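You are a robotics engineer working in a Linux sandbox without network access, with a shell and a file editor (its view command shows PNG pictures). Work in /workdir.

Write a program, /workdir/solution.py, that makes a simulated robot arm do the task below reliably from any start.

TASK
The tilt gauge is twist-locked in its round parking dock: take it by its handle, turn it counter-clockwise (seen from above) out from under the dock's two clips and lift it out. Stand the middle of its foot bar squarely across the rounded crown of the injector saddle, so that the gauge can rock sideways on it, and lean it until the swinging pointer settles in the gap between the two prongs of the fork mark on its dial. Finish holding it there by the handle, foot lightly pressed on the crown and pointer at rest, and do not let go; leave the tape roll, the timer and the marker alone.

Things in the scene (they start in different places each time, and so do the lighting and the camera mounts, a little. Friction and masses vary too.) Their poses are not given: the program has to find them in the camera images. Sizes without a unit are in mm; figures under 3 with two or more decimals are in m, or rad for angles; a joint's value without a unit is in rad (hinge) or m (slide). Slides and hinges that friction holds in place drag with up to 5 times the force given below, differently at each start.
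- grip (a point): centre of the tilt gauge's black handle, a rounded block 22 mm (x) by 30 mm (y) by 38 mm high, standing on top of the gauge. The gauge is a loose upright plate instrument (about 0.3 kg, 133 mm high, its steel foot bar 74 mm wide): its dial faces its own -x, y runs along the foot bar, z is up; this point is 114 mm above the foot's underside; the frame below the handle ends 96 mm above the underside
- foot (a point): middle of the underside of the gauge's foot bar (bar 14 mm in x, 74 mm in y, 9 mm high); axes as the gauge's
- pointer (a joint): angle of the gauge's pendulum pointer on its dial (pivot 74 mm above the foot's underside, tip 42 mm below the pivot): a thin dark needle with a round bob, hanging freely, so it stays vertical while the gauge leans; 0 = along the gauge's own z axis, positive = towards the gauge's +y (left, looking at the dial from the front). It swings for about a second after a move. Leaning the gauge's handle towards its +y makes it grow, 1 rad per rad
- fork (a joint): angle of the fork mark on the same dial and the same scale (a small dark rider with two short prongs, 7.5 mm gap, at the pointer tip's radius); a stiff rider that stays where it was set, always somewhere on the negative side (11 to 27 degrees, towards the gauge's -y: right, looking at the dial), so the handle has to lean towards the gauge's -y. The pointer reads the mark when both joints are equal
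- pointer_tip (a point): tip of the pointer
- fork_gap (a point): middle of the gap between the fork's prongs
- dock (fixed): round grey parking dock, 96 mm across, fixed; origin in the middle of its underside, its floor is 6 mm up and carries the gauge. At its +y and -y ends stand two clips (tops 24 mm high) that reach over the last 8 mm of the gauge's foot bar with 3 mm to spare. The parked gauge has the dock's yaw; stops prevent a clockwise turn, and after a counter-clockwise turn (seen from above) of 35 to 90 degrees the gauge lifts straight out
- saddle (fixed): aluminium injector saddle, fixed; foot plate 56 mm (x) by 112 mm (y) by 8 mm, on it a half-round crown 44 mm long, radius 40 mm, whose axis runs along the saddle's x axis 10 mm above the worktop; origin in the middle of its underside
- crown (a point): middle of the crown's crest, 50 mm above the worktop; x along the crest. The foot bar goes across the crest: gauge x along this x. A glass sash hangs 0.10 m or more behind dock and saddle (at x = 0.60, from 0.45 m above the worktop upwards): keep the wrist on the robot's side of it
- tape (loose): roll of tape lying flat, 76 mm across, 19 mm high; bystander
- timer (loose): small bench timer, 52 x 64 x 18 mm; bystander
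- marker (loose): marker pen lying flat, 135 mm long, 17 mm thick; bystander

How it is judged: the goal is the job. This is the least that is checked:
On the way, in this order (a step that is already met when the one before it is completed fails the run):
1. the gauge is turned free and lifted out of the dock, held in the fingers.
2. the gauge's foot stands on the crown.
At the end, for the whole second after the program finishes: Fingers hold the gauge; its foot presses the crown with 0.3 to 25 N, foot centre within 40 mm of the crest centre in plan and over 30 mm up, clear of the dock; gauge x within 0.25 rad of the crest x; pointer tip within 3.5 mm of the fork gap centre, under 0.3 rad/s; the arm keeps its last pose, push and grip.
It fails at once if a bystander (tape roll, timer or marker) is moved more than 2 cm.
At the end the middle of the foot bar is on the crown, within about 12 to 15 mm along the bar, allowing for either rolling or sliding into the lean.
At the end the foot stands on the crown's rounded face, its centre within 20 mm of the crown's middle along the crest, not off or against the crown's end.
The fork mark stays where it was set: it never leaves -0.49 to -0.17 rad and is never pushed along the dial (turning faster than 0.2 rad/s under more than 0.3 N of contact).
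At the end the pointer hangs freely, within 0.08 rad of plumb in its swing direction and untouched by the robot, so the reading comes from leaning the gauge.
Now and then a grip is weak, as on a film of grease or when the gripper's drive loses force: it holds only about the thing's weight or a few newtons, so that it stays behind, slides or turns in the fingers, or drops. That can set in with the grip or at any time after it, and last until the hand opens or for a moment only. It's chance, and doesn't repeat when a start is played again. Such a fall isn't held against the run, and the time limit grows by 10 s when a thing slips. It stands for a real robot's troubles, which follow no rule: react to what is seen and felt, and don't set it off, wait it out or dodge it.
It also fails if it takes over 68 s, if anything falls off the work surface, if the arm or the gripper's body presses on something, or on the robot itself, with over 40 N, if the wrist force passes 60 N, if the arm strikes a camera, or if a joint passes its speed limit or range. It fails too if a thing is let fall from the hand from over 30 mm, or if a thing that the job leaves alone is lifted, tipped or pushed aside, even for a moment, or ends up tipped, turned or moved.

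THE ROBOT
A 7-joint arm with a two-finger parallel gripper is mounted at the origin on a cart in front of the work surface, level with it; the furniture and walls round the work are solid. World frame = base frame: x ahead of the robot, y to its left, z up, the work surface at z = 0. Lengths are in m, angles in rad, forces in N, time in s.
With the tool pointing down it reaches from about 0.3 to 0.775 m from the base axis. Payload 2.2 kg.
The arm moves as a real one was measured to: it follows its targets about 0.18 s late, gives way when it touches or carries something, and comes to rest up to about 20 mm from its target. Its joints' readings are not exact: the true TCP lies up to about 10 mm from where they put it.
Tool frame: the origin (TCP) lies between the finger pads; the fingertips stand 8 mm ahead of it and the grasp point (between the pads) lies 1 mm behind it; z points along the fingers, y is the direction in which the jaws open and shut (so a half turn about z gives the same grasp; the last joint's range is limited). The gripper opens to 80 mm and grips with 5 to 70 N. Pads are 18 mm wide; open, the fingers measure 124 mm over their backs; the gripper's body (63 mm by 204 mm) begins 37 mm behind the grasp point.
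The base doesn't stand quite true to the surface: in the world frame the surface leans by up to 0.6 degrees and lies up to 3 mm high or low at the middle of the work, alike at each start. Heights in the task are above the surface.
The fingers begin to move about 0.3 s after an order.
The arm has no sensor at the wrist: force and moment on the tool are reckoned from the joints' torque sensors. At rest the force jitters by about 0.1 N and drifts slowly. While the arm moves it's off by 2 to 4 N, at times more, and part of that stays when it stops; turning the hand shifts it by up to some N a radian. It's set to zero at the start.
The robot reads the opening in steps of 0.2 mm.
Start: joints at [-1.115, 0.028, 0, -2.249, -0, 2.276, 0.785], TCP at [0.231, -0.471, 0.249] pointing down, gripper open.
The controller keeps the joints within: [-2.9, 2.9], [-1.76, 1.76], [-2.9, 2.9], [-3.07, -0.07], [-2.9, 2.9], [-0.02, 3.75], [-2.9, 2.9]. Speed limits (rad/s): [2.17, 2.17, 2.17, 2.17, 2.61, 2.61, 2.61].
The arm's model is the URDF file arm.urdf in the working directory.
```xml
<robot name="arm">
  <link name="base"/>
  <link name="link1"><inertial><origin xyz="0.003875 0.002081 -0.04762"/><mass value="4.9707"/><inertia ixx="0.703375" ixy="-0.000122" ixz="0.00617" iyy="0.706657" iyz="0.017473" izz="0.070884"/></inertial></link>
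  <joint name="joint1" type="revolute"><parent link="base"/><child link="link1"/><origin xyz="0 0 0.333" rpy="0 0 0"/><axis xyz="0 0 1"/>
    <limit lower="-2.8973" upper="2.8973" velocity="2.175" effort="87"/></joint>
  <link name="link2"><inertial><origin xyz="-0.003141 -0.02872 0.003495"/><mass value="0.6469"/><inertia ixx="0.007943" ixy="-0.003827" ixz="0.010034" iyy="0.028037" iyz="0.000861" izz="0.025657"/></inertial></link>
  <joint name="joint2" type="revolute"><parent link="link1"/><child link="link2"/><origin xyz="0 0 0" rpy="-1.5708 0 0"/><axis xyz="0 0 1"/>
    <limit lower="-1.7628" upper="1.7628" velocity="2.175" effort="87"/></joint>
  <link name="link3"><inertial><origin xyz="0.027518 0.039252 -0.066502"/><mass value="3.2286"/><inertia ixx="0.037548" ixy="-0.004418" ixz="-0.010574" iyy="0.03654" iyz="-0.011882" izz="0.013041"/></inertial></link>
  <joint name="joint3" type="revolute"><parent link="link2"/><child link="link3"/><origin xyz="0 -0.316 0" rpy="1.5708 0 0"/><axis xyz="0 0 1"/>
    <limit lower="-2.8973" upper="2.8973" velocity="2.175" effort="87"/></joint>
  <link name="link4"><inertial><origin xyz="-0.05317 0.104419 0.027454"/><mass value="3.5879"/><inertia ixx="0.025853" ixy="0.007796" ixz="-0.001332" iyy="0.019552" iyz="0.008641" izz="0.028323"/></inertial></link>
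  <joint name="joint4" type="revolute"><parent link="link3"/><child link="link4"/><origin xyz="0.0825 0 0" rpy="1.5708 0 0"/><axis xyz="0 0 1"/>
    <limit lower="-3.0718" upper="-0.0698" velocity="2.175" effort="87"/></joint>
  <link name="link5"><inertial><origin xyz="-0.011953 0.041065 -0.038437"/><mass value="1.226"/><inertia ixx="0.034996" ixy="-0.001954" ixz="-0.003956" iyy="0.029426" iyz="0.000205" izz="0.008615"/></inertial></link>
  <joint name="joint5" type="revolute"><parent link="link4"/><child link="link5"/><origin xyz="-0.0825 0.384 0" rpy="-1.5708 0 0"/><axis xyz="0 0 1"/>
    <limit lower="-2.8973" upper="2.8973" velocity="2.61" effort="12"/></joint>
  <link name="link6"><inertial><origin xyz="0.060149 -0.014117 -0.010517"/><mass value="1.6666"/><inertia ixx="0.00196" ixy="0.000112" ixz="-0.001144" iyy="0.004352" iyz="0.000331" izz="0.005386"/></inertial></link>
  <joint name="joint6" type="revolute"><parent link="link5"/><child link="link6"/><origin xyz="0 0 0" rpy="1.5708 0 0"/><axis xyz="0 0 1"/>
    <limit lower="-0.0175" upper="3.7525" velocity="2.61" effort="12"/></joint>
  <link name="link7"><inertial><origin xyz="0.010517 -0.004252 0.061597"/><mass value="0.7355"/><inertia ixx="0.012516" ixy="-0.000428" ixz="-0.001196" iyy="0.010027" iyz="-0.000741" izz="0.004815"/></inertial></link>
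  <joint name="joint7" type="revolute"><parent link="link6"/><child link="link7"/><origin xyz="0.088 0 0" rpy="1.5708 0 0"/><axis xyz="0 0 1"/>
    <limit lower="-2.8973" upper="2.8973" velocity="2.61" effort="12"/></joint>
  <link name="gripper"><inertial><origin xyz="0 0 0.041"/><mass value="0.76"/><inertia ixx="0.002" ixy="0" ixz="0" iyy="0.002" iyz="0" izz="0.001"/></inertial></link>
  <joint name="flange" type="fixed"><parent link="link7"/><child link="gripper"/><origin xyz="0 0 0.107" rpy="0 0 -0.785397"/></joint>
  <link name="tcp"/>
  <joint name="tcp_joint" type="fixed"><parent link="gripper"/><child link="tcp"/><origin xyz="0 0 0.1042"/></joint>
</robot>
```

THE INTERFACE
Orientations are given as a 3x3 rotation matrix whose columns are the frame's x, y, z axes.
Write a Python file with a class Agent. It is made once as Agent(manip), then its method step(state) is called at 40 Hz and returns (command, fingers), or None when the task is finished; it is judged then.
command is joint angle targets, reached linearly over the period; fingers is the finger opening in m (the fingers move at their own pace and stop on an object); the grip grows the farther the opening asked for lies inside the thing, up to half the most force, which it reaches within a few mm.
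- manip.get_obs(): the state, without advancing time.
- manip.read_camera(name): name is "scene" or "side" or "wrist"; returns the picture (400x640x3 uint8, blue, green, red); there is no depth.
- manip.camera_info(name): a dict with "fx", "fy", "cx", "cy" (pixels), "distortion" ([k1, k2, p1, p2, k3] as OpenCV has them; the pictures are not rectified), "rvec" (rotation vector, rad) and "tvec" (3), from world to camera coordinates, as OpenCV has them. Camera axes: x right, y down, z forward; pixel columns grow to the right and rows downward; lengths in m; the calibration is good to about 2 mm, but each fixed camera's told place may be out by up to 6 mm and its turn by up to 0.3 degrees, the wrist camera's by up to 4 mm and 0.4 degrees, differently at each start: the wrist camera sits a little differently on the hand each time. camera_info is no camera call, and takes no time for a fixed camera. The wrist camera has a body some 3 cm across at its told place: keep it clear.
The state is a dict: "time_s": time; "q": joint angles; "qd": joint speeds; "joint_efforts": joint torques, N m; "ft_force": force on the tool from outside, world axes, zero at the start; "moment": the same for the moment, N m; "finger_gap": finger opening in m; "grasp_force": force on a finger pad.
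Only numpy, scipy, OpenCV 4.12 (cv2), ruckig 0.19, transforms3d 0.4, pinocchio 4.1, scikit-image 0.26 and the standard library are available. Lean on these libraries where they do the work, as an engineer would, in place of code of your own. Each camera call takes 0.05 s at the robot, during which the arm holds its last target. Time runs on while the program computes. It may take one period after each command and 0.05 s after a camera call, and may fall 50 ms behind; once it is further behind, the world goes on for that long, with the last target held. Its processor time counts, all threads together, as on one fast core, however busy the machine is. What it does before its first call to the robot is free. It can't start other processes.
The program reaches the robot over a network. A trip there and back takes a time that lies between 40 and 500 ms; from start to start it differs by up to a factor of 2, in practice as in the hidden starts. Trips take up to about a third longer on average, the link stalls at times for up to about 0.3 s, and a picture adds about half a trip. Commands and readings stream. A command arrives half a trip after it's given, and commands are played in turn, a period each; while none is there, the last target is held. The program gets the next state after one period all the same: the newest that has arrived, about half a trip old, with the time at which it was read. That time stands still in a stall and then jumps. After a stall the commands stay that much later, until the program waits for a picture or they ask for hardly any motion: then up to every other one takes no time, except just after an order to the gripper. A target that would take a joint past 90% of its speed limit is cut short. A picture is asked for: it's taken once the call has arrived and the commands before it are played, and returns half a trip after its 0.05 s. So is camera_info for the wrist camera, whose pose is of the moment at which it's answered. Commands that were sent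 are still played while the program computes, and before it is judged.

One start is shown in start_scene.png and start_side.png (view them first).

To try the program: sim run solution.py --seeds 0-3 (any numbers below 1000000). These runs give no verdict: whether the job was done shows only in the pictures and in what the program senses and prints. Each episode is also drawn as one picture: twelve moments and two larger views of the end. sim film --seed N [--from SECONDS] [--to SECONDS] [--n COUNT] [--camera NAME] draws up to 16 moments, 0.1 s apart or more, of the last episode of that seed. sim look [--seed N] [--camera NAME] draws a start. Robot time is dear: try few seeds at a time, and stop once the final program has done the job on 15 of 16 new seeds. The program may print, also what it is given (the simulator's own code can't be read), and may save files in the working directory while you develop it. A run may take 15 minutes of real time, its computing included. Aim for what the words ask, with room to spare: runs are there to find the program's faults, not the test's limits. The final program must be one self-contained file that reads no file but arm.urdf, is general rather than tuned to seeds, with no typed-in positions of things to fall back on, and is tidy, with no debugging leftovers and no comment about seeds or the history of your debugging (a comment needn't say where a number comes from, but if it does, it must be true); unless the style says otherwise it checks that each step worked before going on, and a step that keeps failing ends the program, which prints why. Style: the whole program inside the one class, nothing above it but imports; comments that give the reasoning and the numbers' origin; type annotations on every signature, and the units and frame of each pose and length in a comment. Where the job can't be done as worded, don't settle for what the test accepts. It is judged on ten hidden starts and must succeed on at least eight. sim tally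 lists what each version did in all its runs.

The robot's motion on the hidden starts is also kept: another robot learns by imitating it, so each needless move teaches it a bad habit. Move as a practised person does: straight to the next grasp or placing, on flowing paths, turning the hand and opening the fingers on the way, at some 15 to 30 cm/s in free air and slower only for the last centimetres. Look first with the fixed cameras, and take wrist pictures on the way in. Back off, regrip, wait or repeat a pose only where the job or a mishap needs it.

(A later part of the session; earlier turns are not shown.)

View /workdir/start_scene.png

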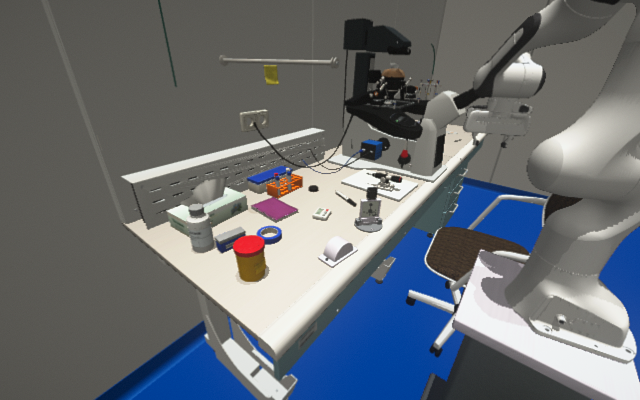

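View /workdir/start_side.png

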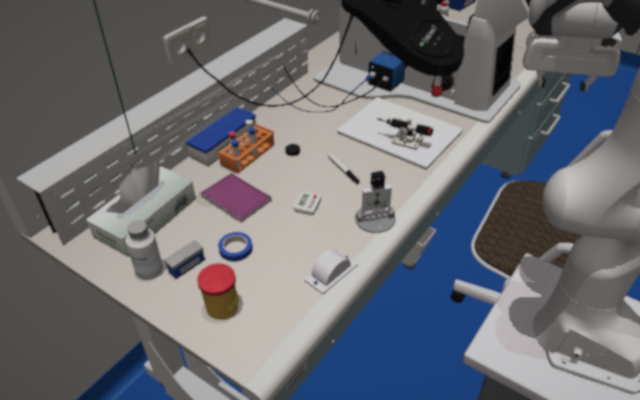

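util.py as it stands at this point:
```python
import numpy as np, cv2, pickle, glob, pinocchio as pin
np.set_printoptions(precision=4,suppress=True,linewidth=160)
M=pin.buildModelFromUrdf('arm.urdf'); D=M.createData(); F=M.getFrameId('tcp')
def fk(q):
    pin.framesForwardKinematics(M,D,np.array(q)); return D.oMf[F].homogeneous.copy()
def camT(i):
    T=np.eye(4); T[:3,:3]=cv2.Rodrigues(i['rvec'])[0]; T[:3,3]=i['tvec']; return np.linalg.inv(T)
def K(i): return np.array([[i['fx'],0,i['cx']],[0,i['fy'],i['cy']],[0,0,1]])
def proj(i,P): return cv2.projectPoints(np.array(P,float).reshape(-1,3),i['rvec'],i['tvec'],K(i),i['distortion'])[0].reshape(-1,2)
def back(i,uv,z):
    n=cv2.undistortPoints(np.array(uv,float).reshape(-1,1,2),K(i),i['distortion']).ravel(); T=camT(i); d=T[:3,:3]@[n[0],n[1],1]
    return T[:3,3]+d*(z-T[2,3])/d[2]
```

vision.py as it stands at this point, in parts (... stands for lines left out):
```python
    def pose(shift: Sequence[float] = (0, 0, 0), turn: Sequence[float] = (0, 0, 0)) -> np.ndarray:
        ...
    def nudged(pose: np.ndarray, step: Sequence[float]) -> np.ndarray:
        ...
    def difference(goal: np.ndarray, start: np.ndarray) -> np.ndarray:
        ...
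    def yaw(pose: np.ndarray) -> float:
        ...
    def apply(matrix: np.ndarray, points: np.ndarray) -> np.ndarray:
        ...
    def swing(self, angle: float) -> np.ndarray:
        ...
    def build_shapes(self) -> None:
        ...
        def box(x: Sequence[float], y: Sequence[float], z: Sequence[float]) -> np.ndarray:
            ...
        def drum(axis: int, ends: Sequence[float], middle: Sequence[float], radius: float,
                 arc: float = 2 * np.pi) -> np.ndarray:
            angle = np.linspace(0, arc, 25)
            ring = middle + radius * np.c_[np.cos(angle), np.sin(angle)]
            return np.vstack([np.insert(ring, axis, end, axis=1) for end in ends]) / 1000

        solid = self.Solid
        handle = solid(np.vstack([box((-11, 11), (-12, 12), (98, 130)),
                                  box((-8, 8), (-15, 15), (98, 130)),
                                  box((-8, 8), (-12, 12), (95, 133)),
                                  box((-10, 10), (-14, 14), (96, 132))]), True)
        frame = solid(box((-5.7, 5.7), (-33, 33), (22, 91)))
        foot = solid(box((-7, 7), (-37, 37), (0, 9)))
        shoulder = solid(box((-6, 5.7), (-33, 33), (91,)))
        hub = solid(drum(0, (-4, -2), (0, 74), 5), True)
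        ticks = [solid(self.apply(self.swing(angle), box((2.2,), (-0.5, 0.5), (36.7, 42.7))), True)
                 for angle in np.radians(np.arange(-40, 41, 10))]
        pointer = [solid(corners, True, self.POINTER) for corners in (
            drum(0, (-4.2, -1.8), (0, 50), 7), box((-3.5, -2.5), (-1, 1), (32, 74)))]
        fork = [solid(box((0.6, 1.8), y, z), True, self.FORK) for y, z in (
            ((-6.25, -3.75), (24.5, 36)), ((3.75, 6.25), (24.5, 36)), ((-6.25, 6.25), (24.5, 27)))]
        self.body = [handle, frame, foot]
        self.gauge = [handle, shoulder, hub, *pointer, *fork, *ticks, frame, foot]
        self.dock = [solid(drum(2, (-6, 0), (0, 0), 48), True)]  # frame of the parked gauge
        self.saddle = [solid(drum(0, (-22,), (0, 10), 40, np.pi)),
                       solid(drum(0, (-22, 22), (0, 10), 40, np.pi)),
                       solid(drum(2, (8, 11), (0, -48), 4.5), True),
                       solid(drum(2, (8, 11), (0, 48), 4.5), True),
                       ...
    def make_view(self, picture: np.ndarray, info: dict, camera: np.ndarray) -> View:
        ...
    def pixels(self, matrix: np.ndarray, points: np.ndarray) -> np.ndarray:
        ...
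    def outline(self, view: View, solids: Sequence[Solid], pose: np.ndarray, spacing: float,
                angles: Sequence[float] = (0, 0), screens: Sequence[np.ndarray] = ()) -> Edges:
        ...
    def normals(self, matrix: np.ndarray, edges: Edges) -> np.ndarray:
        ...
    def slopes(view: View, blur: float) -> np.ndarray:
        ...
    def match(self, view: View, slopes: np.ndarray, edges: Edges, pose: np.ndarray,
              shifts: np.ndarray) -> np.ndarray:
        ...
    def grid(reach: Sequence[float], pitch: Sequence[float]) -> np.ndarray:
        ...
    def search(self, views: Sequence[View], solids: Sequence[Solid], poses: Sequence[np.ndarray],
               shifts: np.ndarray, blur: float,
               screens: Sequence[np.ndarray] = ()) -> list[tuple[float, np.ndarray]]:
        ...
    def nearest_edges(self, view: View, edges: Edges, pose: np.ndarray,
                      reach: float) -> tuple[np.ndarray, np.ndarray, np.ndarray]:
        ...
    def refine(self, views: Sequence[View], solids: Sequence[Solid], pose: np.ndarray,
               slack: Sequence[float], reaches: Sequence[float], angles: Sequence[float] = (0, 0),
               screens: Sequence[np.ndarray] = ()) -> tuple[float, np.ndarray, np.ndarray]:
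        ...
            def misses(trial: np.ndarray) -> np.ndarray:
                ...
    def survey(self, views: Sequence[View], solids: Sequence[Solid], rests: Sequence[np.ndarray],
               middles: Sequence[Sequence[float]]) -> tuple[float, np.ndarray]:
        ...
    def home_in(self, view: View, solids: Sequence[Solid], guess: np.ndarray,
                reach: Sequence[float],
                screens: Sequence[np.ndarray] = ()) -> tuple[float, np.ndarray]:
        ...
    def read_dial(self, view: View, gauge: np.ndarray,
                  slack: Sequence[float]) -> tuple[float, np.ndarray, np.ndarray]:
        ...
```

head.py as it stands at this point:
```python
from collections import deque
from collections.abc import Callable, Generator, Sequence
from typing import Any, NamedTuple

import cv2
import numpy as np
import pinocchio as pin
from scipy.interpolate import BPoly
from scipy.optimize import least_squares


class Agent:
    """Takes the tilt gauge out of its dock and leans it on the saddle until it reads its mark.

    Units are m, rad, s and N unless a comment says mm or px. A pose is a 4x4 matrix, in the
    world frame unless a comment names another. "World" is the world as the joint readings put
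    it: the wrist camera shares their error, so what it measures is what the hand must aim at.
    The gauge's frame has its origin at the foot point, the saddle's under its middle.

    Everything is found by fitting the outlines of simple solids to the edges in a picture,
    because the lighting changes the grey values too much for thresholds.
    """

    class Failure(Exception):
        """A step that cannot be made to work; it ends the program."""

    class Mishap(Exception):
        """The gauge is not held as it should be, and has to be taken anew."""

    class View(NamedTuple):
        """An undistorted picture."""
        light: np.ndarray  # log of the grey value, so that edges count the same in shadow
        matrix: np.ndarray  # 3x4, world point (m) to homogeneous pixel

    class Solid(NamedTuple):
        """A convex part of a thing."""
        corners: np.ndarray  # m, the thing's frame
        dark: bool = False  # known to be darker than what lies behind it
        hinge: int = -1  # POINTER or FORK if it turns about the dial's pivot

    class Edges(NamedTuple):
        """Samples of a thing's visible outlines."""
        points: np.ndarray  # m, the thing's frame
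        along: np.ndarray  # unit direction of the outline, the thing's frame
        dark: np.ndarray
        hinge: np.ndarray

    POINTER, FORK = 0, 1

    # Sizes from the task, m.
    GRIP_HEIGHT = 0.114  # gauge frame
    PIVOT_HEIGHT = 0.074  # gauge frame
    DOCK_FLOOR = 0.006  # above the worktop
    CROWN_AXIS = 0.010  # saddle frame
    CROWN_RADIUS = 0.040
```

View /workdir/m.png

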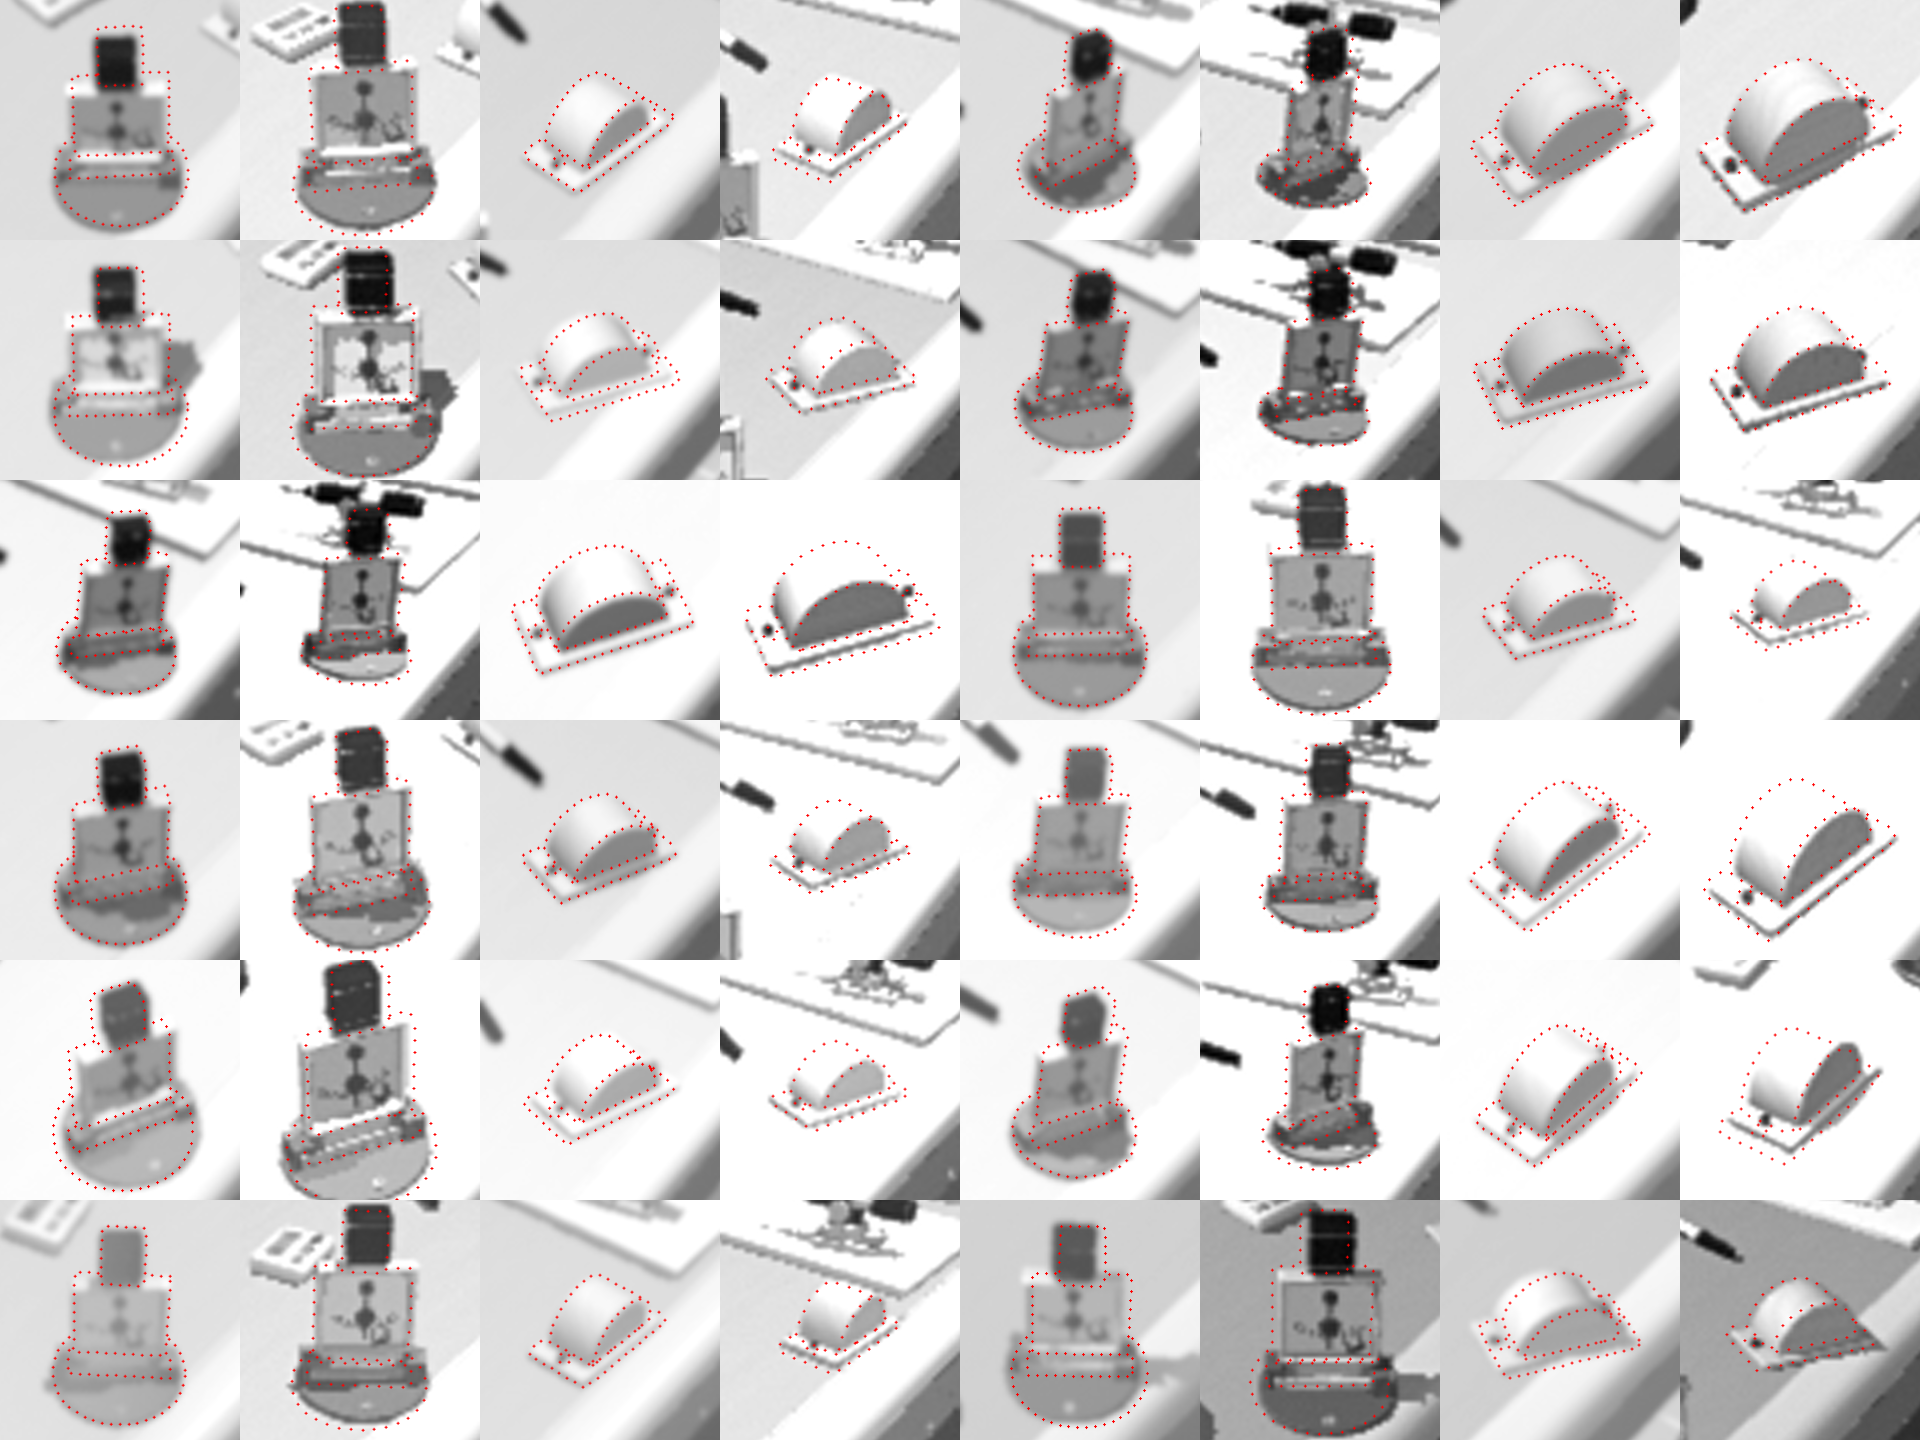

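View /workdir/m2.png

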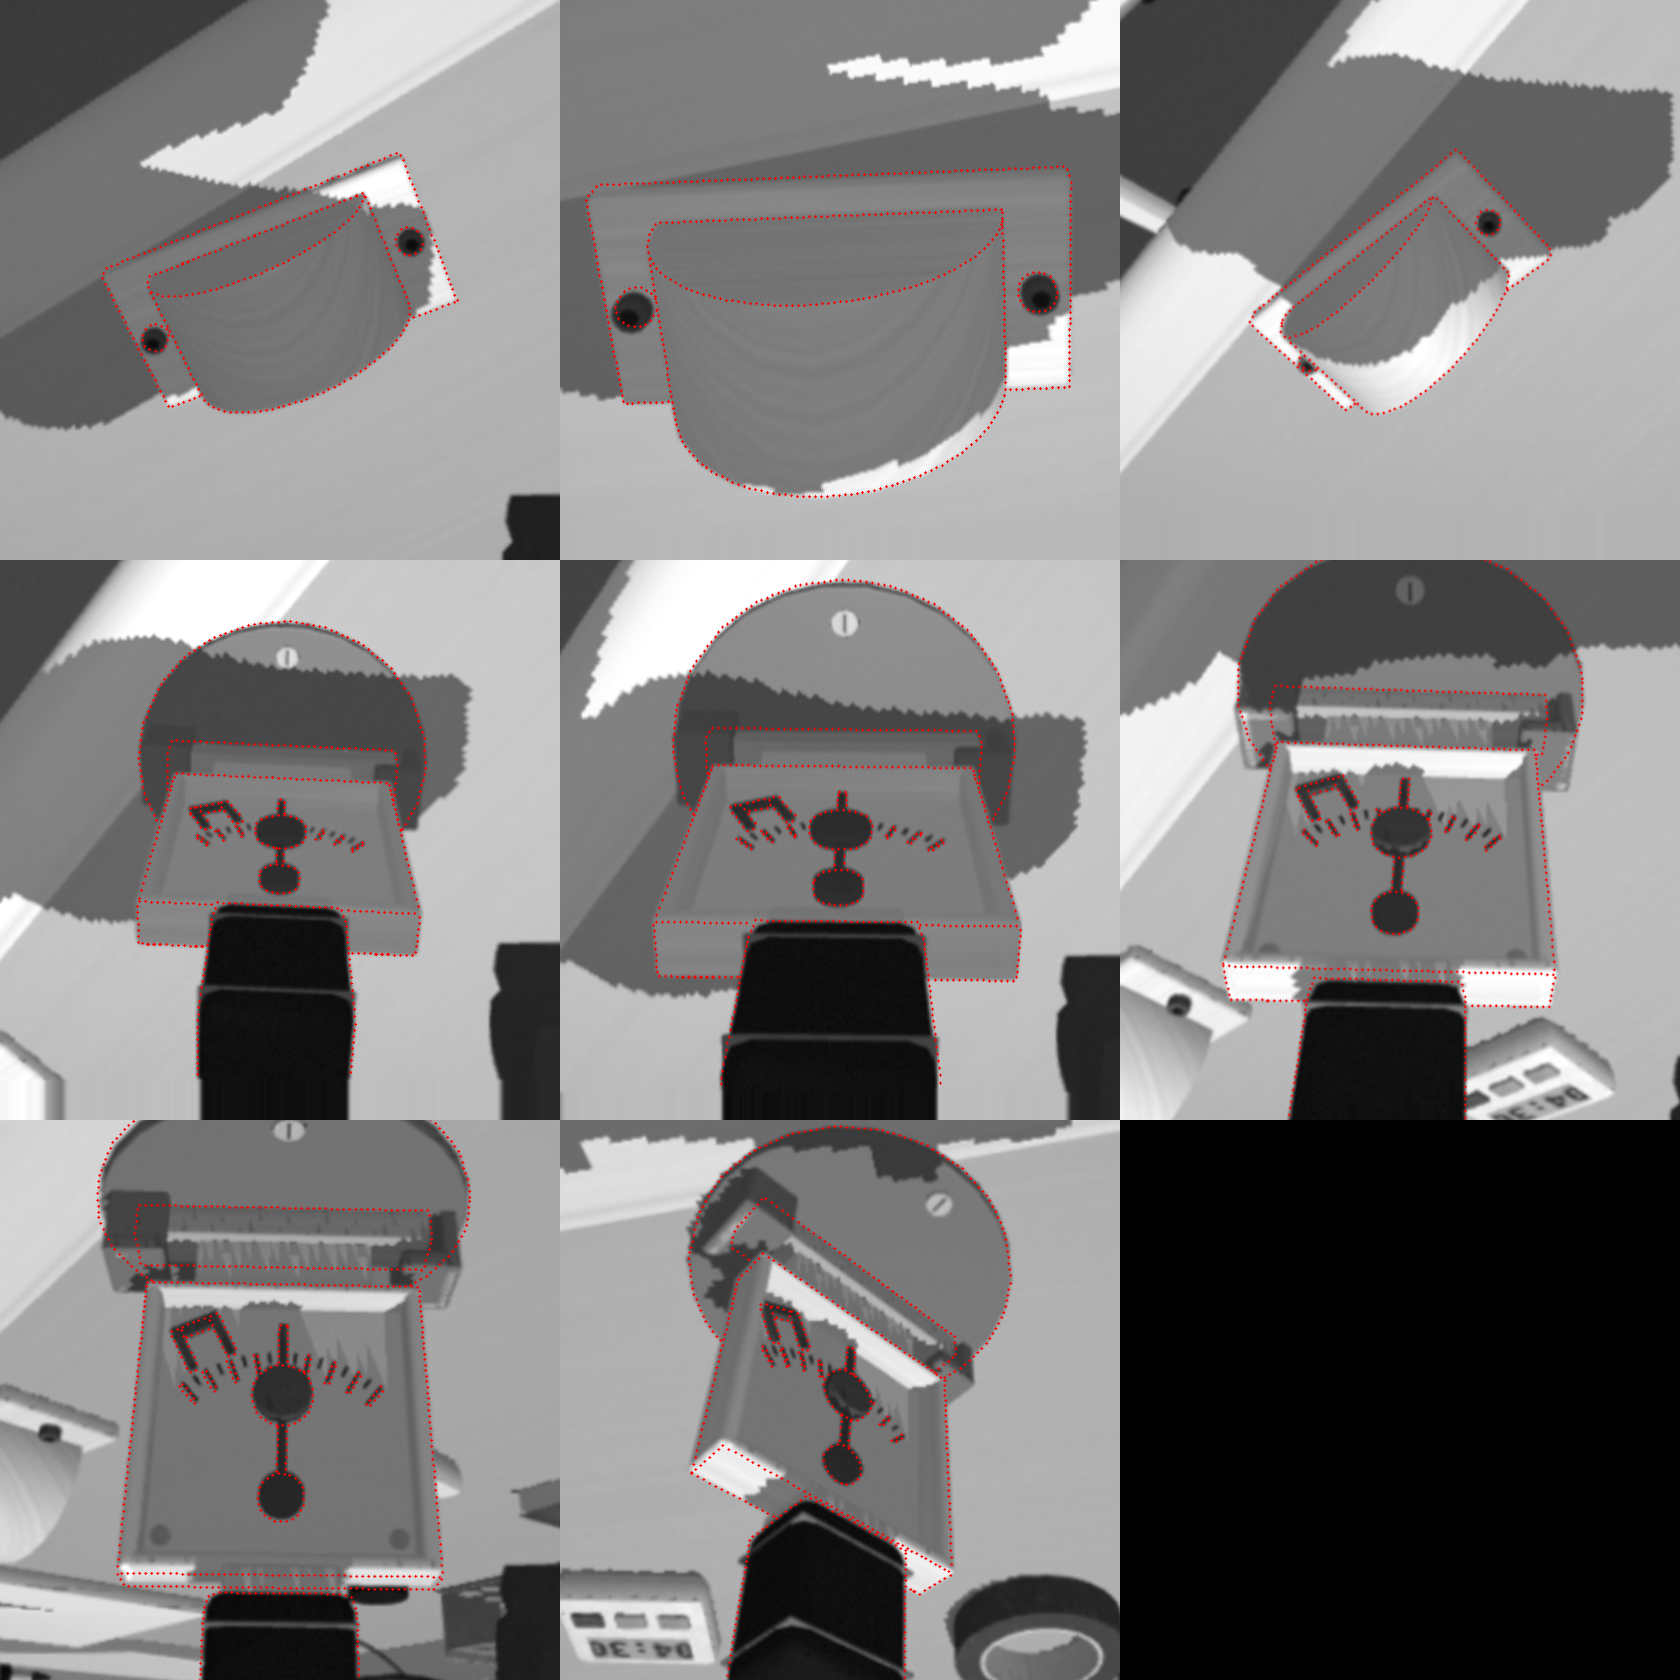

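```bash
cd /workdir; sed -i 's/(8, 11), (0, -48), 4.5/(8, 12), (0, -48), 5/; s/(8, 11), (0, 48), 4.5/(8, 12), (0, 48), 5/' vision.py
sed -i 's/^from scipy.interpolate import BPoly/import ruckig\nfrom scipy.interpolate import BSpline/; s/^from scipy.optimize import least_squares/&\nfrom scipy.spatial.transform import Rotation/' head.py
cat >> head.py <<'E'
    HANDLE_WIDTH = 0.030
    DEEPEST_LEAN = 0.49  # rad, the end of the fork's range

    PERIOD = 0.025  # s
    OPEN, SHUT = 0.08, 0.018  # m; SHUT is far enough inside the handle for the full grip
    UNLOCK = np.radians(48)  # well past the 35 degrees needed; more would cost joint 7 its range
    HOVER = 0.025  # m, foot above crest: clear of it, and the saddle's screws show past the foot
    PUSH = 6.0  # N; light, yet more than the force reading's error of 2 to 4 N

    # The arm acts as springs in the joints (N m/rad) and at the TCP (N/m, N m/rad), against dry
    # friction (N m). These values reproduce how far it stopped short of its targets in trial
    # moves; the friction is set about a fifth low, since too much would make the arm hunt.
    JOINT_SPRINGS = np.diag([40.0, 30, 50, 25, 35, 25, 10])
    TCP_SPRINGS = np.diag([400.0, 400, 400, 15, 15, 15])
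    FRICTION = np.array([0.36, 0.56, 0.4, 0.88, 0.75, 0.72, 0.4])
    STIFFNESS = 600.0  # N/m at the TCP, both kinds of spring together

    def __init__(self, manip: Any) -> None:
        cv2.setNumThreads(1)  # every thread's time is charged
        self.manip = manip
        self.model = pin.buildModelFromUrdf("arm.urdf")
        self.data = self.model.createData()
        self.tcp = self.model.getFrameId("tcp")
        self.build_shapes()
        # Tool pointing down, jaws along y and the wrist camera on the -x side, where the dial is.
        self.down = self.pose(turn=(0, np.pi, 0))
        self.state = manip.get_obs()
        self.fresh = False  # whether the state is newer than the one before
        self.joints = np.array(self.state["q"])  # rad, where the joints are meant to be
        self.goal = self.forward(self.joints)  # pose at which the TCP is meant to be
        self.trail = deque([self.goal] * 18, maxlen=18)  # the goals of the last 0.45 s
        self.trim = np.zeros(6)  # m and rad, world axes: added to the goal against the arm's sag
        self.drag = np.zeros(7)  # -1 to 1: the way each joint last moved against its friction
        self.elbow = 0.0  # sine of the wanted tilt of the arm's plane, elbow to the right
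        self.fingers = self.OPEN
        self.push = np.zeros(3)  # m, world: how far the target is set into the crown
        self.touching = False  # whether dock or crown decide where the hand is
        self.held: np.ndarray | None = None  # pose of the gauge in the tool frame
        self.mount: np.ndarray | None = None  # pose of the wrist camera in the tool frame
        self.job = self.run()

    def step(self, state: dict) -> tuple[np.ndarray, float] | None:
        """The next joint targets (rad) and finger opening (m), or None at the end."""
        self.fresh = state["time_s"] > self.state["time_s"]
        self.state = state
        try:
            return next(self.job), self.fingers
        except self.Failure as failure:
            print(f"Stopped: {failure}")
        except StopIteration:
            pass
        return None
E
cat > motion.py <<'E'

    # ------------------------------------------------------------------ moving the arm

    def forward(self, joints: np.ndarray) -> np.ndarray:
        """Pose of the TCP for joint angles (rad)."""
        pin.framesForwardKinematics(self.model, self.data, np.asarray(joints))
        return self.data.oMf[self.tcp].homogeneous.copy()

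    def hand(self) -> np.ndarray:
        """Pose of the TCP as last read."""
        return self.forward(self.state["q"])

    def jacobian(self, joints: np.ndarray) -> np.ndarray:
        """TCP motion (m, rad, world axes) for each rad of each joint."""
        return pin.computeFrameJacobian(self.model, self.data, joints, self.tcp,
                                        pin.LOCAL_WORLD_ALIGNED)

    def inverse(self, pose: np.ndarray, joints: np.ndarray, elbow: float) -> np.ndarray:
        """Joint angles (rad) for a TCP pose close to that of `joints`.

        The spare freedom eases the arm's plane towards the tilt `elbow`, in step with the hand's
        own motion, so that a resting hand means a resting arm.
        """
        for _ in range(3):
            jacobian = self.jacobian(joints)
            step = np.linalg.pinv(jacobian) @ self.difference(pose, self.forward(joints))
            spare = np.linalg.svd(jacobian)[2][-1]
            sin, cos = np.sin(joints), np.cos(joints)
            slope = cos[1] * sin[2] * spare[1] + sin[1] * cos[2] * spare[2]
            pull = 4 * (elbow - sin[1] * sin[2]) * slope / (slope ** 2 + 0.02)
            joints = joints + step + spare * np.linalg.norm(step) * 0.6 * np.tanh(pull)
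        return joints

    def path(self, poses: Sequence[np.ndarray], speed: float, spin: float) -> list[np.ndarray]:
        """TCP poses, one a period, from the first pose to the last, rounding those between.

        It starts and ends at rest, and cruises at `speed` (m/s) or `spin` (rad/s).
        """
        knots = np.array([[*pose[:3, 3], *Rotation.from_matrix((pose @ self.down)[:3, :3])
                           .as_euler("ZXY")] for pose in poses])
        # Headings wrap in the gap of joint 7's range, which is 45 degrees left of the bearing.
        wrap = np.arctan2(knots[:, 1], knots[:, 0]) + np.pi / 2
        knots[:, 3] = wrap - (wrap - knots[:, 3]) % (2 * np.pi)
        degree = min(2, len(poses) - 1)
        breaks = np.pad(np.linspace(0, 1, len(poses) - degree + 1), degree, mode="edge")
        curve = BSpline(breaks, knots, degree)
        places = np.linspace(0, 1, 200)
        steps = np.diff(curve(places), axis=0) / np.repeat([speed, spin], 3)
        cruise = np.r_[0, np.cumsum(np.linalg.norm(steps, axis=1) + 1e-7)]  # s at full speed
        wish, timing = ruckig.InputParameter(1), ruckig.Trajectory(1)
        wish.target_position = [cruise[-1]]
        # Full speed after about 0.7 s: gentle on the grip and on the pointer.
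        wish.max_velocity, wish.max_acceleration, wish.max_jerk = [1.0], [2.2], [9.0]
        ruckig.Ruckig(1).calculate(wish, timing)
        times = np.arange(0, timing.duration, self.PERIOD) + self.PERIOD
        rows = curve(np.interp([timing.at_time(t)[0][0] for t in times], cruise, places))
        turns = Rotation.from_euler("ZXY", rows[:, 3:]).as_rotvec()
        return [self.pose(row[:3], turn) @ self.down for row, turn in zip(rows, turns)]

    def choose_elbow(self, route: Sequence[np.ndarray]) -> float | None:
        """The least tilt of the arm's plane that keeps the joints in range along these TCP poses.

        With the camera on the dial's side, unlocking and leaning both wind joint 7 towards its
        lower stop. An elbow carried to the right unwinds it.
        """
        low, high = self.model.lowerPositionLimit + 0.12, self.model.upperPositionLimit - 0.12
        for elbow in (0.0, 0.25, 0.4, 0.55, 0.7, 0.8):
            joints = self.joints
            for pose in route[::8]:
                joints = self.inverse(pose, joints, elbow)
                if (joints < low).any() or (joints > high).any():
                    break
            else:
                return elbow
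        return None

    def command(self, goal: np.ndarray) -> np.ndarray:
        """Joint targets (rad) for this period that bring the yielding arm to the TCP pose."""
        self.check_grip()
        self.goal = goal
        self.trail.append(goal)
        if self.fresh:
            # The reading shows a goal 0.2 to 0.45 s old (the arm's lag and the link); whatever
            # none of those explains is sag, and is integrated away in about 0.6 s.
            hand, scale = self.hand(), np.repeat([0.005, 0.025], 3)
            error = min((self.difference(past, hand) for past in list(self.trail)[:-8]),
                        key=lambda step: np.linalg.norm(step / scale))
            if self.touching:
                error[:3] = 0  # integrating against a contact would only build up force
            self.trim += 1.6 * self.PERIOD * error.clip(-scale, scale)
            self.trim = self.trim.clip(-5 * scale, 5 * scale)
        aim = self.pose(self.push) @ self.nudged(goal, self.trim)
        joints = self.inverse(aim, self.joints, self.elbow)
        self.drag = np.clip(self.drag + (joints - self.joints) / 0.004, -1, 1)
        self.joints = joints
        jacobian = self.jacobian(joints)
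        springs = self.JOINT_SPRINGS + jacobian.T @ self.TCP_SPRINGS @ jacobian
        return np.clip(joints + np.linalg.solve(springs, self.FRICTION * self.drag),
                       self.model.lowerPositionLimit + 0.03, self.model.upperPositionLimit - 0.03)

    def move(self, poses: Sequence[np.ndarray], speed: float = 0.28, spin: float = 1.6,
             until: Callable[[], bool] = lambda: False) -> Generator[np.ndarray, None, bool]:
        """Sends the TCP along a path (see `path`); returns whether `until` cut it short."""
        for goal in self.path([self.goal, *poses], speed, spin):
            if until():
                return True
            yield self.command(goal)
        return False

    def hold(self, seconds: float,
             until: Callable[[], bool] = lambda: False) -> Generator[np.ndarray, None, bool]:
        """Keeps the goal for at most this long; returns whether `until` came true."""
        for _ in range(round(seconds / self.PERIOD)):
            if until():
                return True
            yield self.command(self.goal)
        return False

    def arrived(self, distance: float, angle: float) -> bool:
        """Whether the TCP is within `distance` (m) and `angle` (rad) of its goal."""
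        miss = self.difference(self.goal, self.hand())
        return np.linalg.norm(miss[:3]) < distance and np.linalg.norm(miss[3:]) < angle

    def steady(self) -> bool:
        """Whether the hand is slow enough (under 1 mm in a camera call) to tie a picture to it."""
        twist = self.jacobian(np.asarray(self.state["q"])) @ self.state["qd"]
        return (self.arrived(0.025, 0.1) and np.linalg.norm(twist[:3]) < 0.02
                and np.linalg.norm(twist[3:]) < 0.1)

    def fixed_views(self) -> list[View]:
        """Pictures of the two fixed cameras, first the one that resolves the bench better."""
        infos = {name: self.manip.camera_info(name) for name in ("side", "scene")}
        return [self.make_view(self.manip.read_camera(name), info, self.camera_pose(info))
                for name, info in infos.items()]

    def camera_pose(self, info: dict) -> np.ndarray:
        """Pose of a camera from its calibration."""
        return np.linalg.inv(self.pose(info["tvec"], info["rvec"]))

    def wrist_view(self) -> Generator[np.ndarray, None, View]:
        """A wrist picture, as soon as the hand has slowed; `hand()` is then the pose it had."""
        yield from self.hold(1.5, self.steady)
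        picture = self.manip.read_camera("wrist")
        self.state = self.manip.get_obs()
        self.trail.extend([self.goal] * len(self.trail))
        return self.make_view(picture, self.lens, self.hand() @ self.mount)
E
python - <<'E'
s=open('/workdir/head.py').read()
s=s.replace('''        self.mount: np.ndarray | None = None  # pose of the wrist camera in the tool frame
''','''        self.lens = manip.camera_info("wrist")
        self.mount = np.linalg.inv(self.goal) @ self.camera_pose(self.lens)  # camera, tool frame
''')
open('/workdir/head.py','w').write(s)
E
cat > job.py <<'E'

    # ------------------------------------------------------------------ the job

    def grasp_pose(self, gauge: np.ndarray) -> np.ndarray:
        """TCP pose on the handle of a gauge at this pose."""
        return gauge @ self.pose((0, 0, self.GRIP_HEIGHT - 0.002)) @ self.down

    def on_crown(self, saddle: np.ndarray, lean: float, mark: float) -> np.ndarray:
        """Pose of the gauge rolled by `lean` (rad) towards -y, on its way to the lean `mark`."""
        along = self.CROWN_RADIUS * (lean - 0.4 * mark)
        return (saddle @ self.pose((0, 0, self.CROWN_AXIS), (lean, 0, 0))
                @ self.pose((0, along, self.CROWN_RADIUS)))

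    def raised(self, pose: np.ndarray, height: float) -> np.ndarray:
        return self.pose((0, 0, height)) @ pose

    def approach(self, gauge: np.ndarray) -> list[np.ndarray]:
        look = self.raised(self.grasp_pose(gauge @ self.pose((-0.015, 0, 0))), 0.065)
        start, end = self.goal[:3, 3], look[:3, 3]
        ahead = (start + end)[:2] / np.linalg.norm((start + end)[:2])
        line = self.path([self.goal, look], 1, 6)
        middle = line[len(line) // 2]
        middle[:3, 3] = [*(0.52 * ahead), max(start[2], end[2])]
        return [middle, look]

    def carry(self, start: np.ndarray, hover: np.ndarray) -> list[np.ndarray]:
        top = hover[2, 3] + 0.015 - start[2, 3]
        return [self.raised(start, 0.01), self.raised(start, top), self.raised(hover, 0.015), hover]

    def check_grip(self) -> None:
        if self.held is not None and self.state["finger_gap"] < self.HANDLE_WIDTH - 0.005:
            raise self.Failure("the gauge has left the fingers")

    def look_at_held(self) -> Generator:
        view = yield from self.wrist_view()
        score, gauge, _ = self.refine([view], [s for s in self.gauge if s.hinge < 0], self.hand() @ self.held, [.004]*3+[.03]*3, (10, 6, 4))
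        score, gauge, angles = self.read_dial(view, gauge, [.002]*3+[.02]*3)
        held = np.linalg.inv(self.hand()) @ gauge
        print('held', score, self.difference(held, self.held), angles, pin.rpy.matrixToRpy(gauge[:3,:3]))
        self.held = held
        return view, gauge, angles

    def run(self) -> Generator[np.ndarray, None, None]:
        views = self.fixed_views()
        middles = [(0.45, y) for y in (-0.25, -0.05, 0.15, 0.35)]
        rests = [self.pose(turn=(0, 0, yaw)) for yaw in np.radians(np.arange(-90, 90, 15))]
        score, dock = self.survey(views, self.body + self.dock, [self.raised(r, self.DOCK_FLOOR) for r in rests], middles)
        score, saddle = self.survey(views, self.saddle, rests, middles)
        self.elbow = self.plan(dock, saddle)
        yield from self.move(self.approach(dock), 0.36, 2.0)
        view = yield from self.wrist_view()
        score, gauge = self.home_in(view, [s for s in self.gauge if s.hinge != self.FORK] + self.dock, dock, (0.03, 0.03, 0.012))
        score, _, angles = self.read_dial(view, gauge, [.002]*3+[.01]*3)
        print('dock', self.elbow, score, self.difference(gauge, dock), angles)
        mark = -angles[1]
        saddle = self.pose(gauge[:3, 3] - dock[:3, 3]) @ saddle
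        grasp = self.grasp_pose(gauge)
        yield from self.move([self.raised(grasp, 0.035), grasp], 0.15)
        yield from self.hold(1.5, lambda: self.arrived(0.004, 0.03))
        self.fingers = self.SHUT
        yield from self.hold(2, lambda: self.state["grasp_force"] > 15)
        self.touching = True
        self.held = np.linalg.inv(self.hand()) @ gauge
        free = self.nudged(grasp, (0, 0, 0, 0, 0, self.UNLOCK))
        yield from self.move([free], spin=1.2)
        yield from self.hold(1, lambda: self.arrived(0.01, 0.14))
        self.touching = False
        hover = self.raised(self.on_crown(saddle, 0, mark), self.HOVER) @ np.linalg.inv(self.held)
        yield from self.move(self.carry(free, hover), 0.25)
        view, gauge, angles = yield from self.look_at_held()
        score, found = self.home_in(view, self.saddle, saddle, (0.018, 0.018, 0.006), [self.apply(gauge, s.corners) for s in self.body])
        print('saddle', score, self.difference(found, saddle))
        saddle = found
        landing = self.on_crown(saddle, 0, mark) @ np.linalg.inv(self.held)
        tare = np.array(self.state["ft_force"])
        felt = lambda: self.state["ft_force"][2] - tare[2] > 3
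        yield from self.move([self.raised(landing, 0.012), self.raised(landing, 0.004), landing], 0.06)
        self.touching = True
        for k in range(60):
            self.push = np.array([0, 0, -min(0.02, 0.0005 * k)])
            yield self.command(self.goal)
            if felt(): break
        print('touch', k, self.difference(self.hand(), landing))
        saddle = self.raised(saddle, self.hand()[2, 3] - landing[2, 3])
        for u in np.r_[np.linspace(0, 1, 70), np.ones(30)]:
            lean = mark * u * u * (3 - 2 * u)
            gauge = self.on_crown(saddle, lean, mark)
            self.push = -gauge[:3, 2] * self.PUSH / self.STIFFNESS
            yield self.command(gauge @ np.linalg.inv(self.held))
        for _ in range(4):
            view, gauge, angles = yield from self.look_at_held()
            print(self.state["ft_force"] - tare, (np.linalg.inv(saddle) @ gauge)[:3, 3])
            yield from self.hold(0.05)

    def plan(self, dock, saddle):
        grasp = self.grasp_pose(dock)
        free = self.nudged(grasp, (0, 0, 0, 0, 0, self.UNLOCK))
        upright, leaning = (self.grasp_pose(self.on_crown(saddle, lean, lean)) for lean in (0, self.DEEPEST_LEAN))
        way = self.approach(dock)
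        legs = ([self.goal, *way], [way[-1], grasp], [grasp, free], [free, *self.carry(free, upright)], [upright, leaning])
        self.route = [pose for leg in legs for pose in self.path(leg, 0.36, 2.0)]
        return self.choose_elbow(self.route)
E
cat head.py vision.py motion.py job.py > solution.py
cat > t2.py <<'E'
from util import *
import time,itertools
from solution import Agent
d=pickle.load(open('data/s0.pkl','rb'))
class Mn:
    def get_obs(s): return d['st']
    def camera_info(s,n): return d[n][1]
a=Agent(Mn())
for (dy,sy),dyaw,syaw in itertools.product([(-.18,.26),(.26,-.18),(-.06,.13),(.13,-.06)],(-58,-15),(-35,3)):
    t=time.process_time();e=a.plan(a.pose((.48,dy,.006),(0,0,np.radians(dyaw))),a.pose((.48,sy,0),(0,0,np.radians(syaw))));t=time.process_time()-t
    q=[a.joints]
    for p in a.route:q.append(a.inverse(p,q[-1],.8 if e is None else e))
    q=np.array(q);print(dy,sy,dyaw,syaw,e,round(t,2),'q7',q[:,6].min().round(2),'v',(abs(np.diff(q,axis=0)).max(0)*40).round(1),'trav',abs(np.diff(q,axis=0)).sum(0).round(1)[:3],q[-1].round(2))
i=d['side'][1]
for u in [(490,122),(520,90),(430,165),(462,132)]:print(back(i,u,0))
E
OMP_NUM_THREADS=1 python t2.py
```

```text
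-0.18 0.26 -58 -35 0.0 0.01 q7 -2.5 v [0.7 0.5 0.4 0.9 3.8 1.3 3.4] trav [1.4 0.9 1. ] [ 0.25  0.11  0.28 -2.54  1.29  2.96 -2.47]
-0.18 0.26 -58 3 0.0 0.01 q7 -2.78 v [0.7 0.5 0.3 0.4 2.1 0.5 2.1] trav [1.3 0.8 1. ] [ 0.13  0.2   0.18 -2.35  0.81  2.52 -2.78]
-0.18 0.26 -15 -35 None 0.02 q7 -3.03 v [1.  0.6 1.1 0.7 1.4 0.9 2. ] trav [3.2 1.3 2.6] [-1.17  0.88  1.33 -2.52 -1.51  2.72 -0.41]
-0.18 0.26 -15 3 None 0.02 q7 -3.03 v [1.  0.9 1.1 0.5 0.7 0.4 1.6] trav [3.2 1.5 2.5] [-1.14  1.04  1.35 -2.34 -0.9   2.47 -1.61]
0.26 -0.18 -58 -35 0.25 0.01 q7 -2.54 v [1.2 0.6 0.8 0.5 1.  0.4 1.3] trav [3.6 1.5 1.6] [-1.76  0.43  1.15 -2.41  0.18  2.57 -2.54]
0.26 -0.18 -58 3 0.4 0.02 q7 -2.78 v [1.7 0.5 1.  0.6 0.9 0.5 1.1] trav [3.6 1.5 2.1] [-1.58  0.73  1.08 -2.03 -0.26  2.1  -2.78]
0.26 -0.18 -15 -35 0.25 0.02 q7 -2.64 v [1.7 0.5 1.3 0.4 1.  0.4 1.3] trav [4.  1.4 2. ] [-1.66  0.36  1.06 -2.4   0.33  2.55 -2.64]
0.26 -0.18 -15 3 None 0.04 q7 -2.84 v [1.  1.  0.8 0.6 0.5 0.8 1.1] trav [4.  1.7 2. ] [-1.52  0.66  1.01 -2.03 -0.17  2.12 -2.84]
-0.06 0.13 -58 -35 0.0 0.01 q7 -2.68 v [0.4 0.6 0.3 0.6 3.1 0.9 2.9] trav [1.1 0.7 0.7] [-0.1   0.01  0.29 -2.64  1.22  2.79 -2.68]
-0.06 0.13 -58 3 0.25 0.01 q7 -2.64 v [1.7 0.6 1.2 0.2 0.9 0.6 1.2] trav [2.7 0.9 1.9] [-1.15  0.38  1.15 -2.43  0.26  2.54 -2.64]
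-0.06 0.13 -15 -35 None 0.02 q7 -3.06 v [2.9 1.1 2.4 0.7 1.2 1.1 2.1] trav [3.8 1.  3.1] [-1.48  0.47  1.41 -2.74 -0.35  3.06 -1.54]
-0.06 0.13 -15 3 None 0.02 q7 -3.06 v [1.8 0.8 1.4 0.2 1.  0.6 1.6] trav [3.5 0.9 2.8] [-1.19  0.42  1.2  -2.43  0.18  2.55 -2.58]
0.13 -0.06 -58 -35 0.25 0.01 q7 -2.73 v [2.  0.6 1.6 0.3 2.  0.5 2.1] trav [3.5 0.9 1.9] [-1.62  0.16  1.28 -2.58  0.72  2.65 -2.73]
0.13 -0.06 -58 3 None 0.03 q7 -2.81 v [1.2 0.8 0.8 0.4 0.7 0.5 1.2] trav [3.4 1.2 1.7] [-1.42  0.48  1.06 -2.27  0.04  2.3  -2.81]
0.13 -0.06 -15 -35 None 0.04 q7 -2.8 v [1.8 0.5 1.5 0.3 2.  0.6 2.1] trav [4.  0.9 2.3] [-1.35  0.09  1.03 -2.57  0.83  2.6  -2.8 ]
0.13 -0.06 -15 3 None 0.03 q7 -3.05 v [1.3 0.5 0.8 0.4 1.  0.6 1.2] trav [3.6 1.  1.9] [-0.93  0.29  0.56 -2.25  0.38  2.25 -3.05]
[ 0.4332 -0.6548  0.    ]
[ 0.4306 -0.8831  0.    ]
[ 0.4789 -0.3662  0.    ]
[ 0.4776 -0.5591  0.    ]
```

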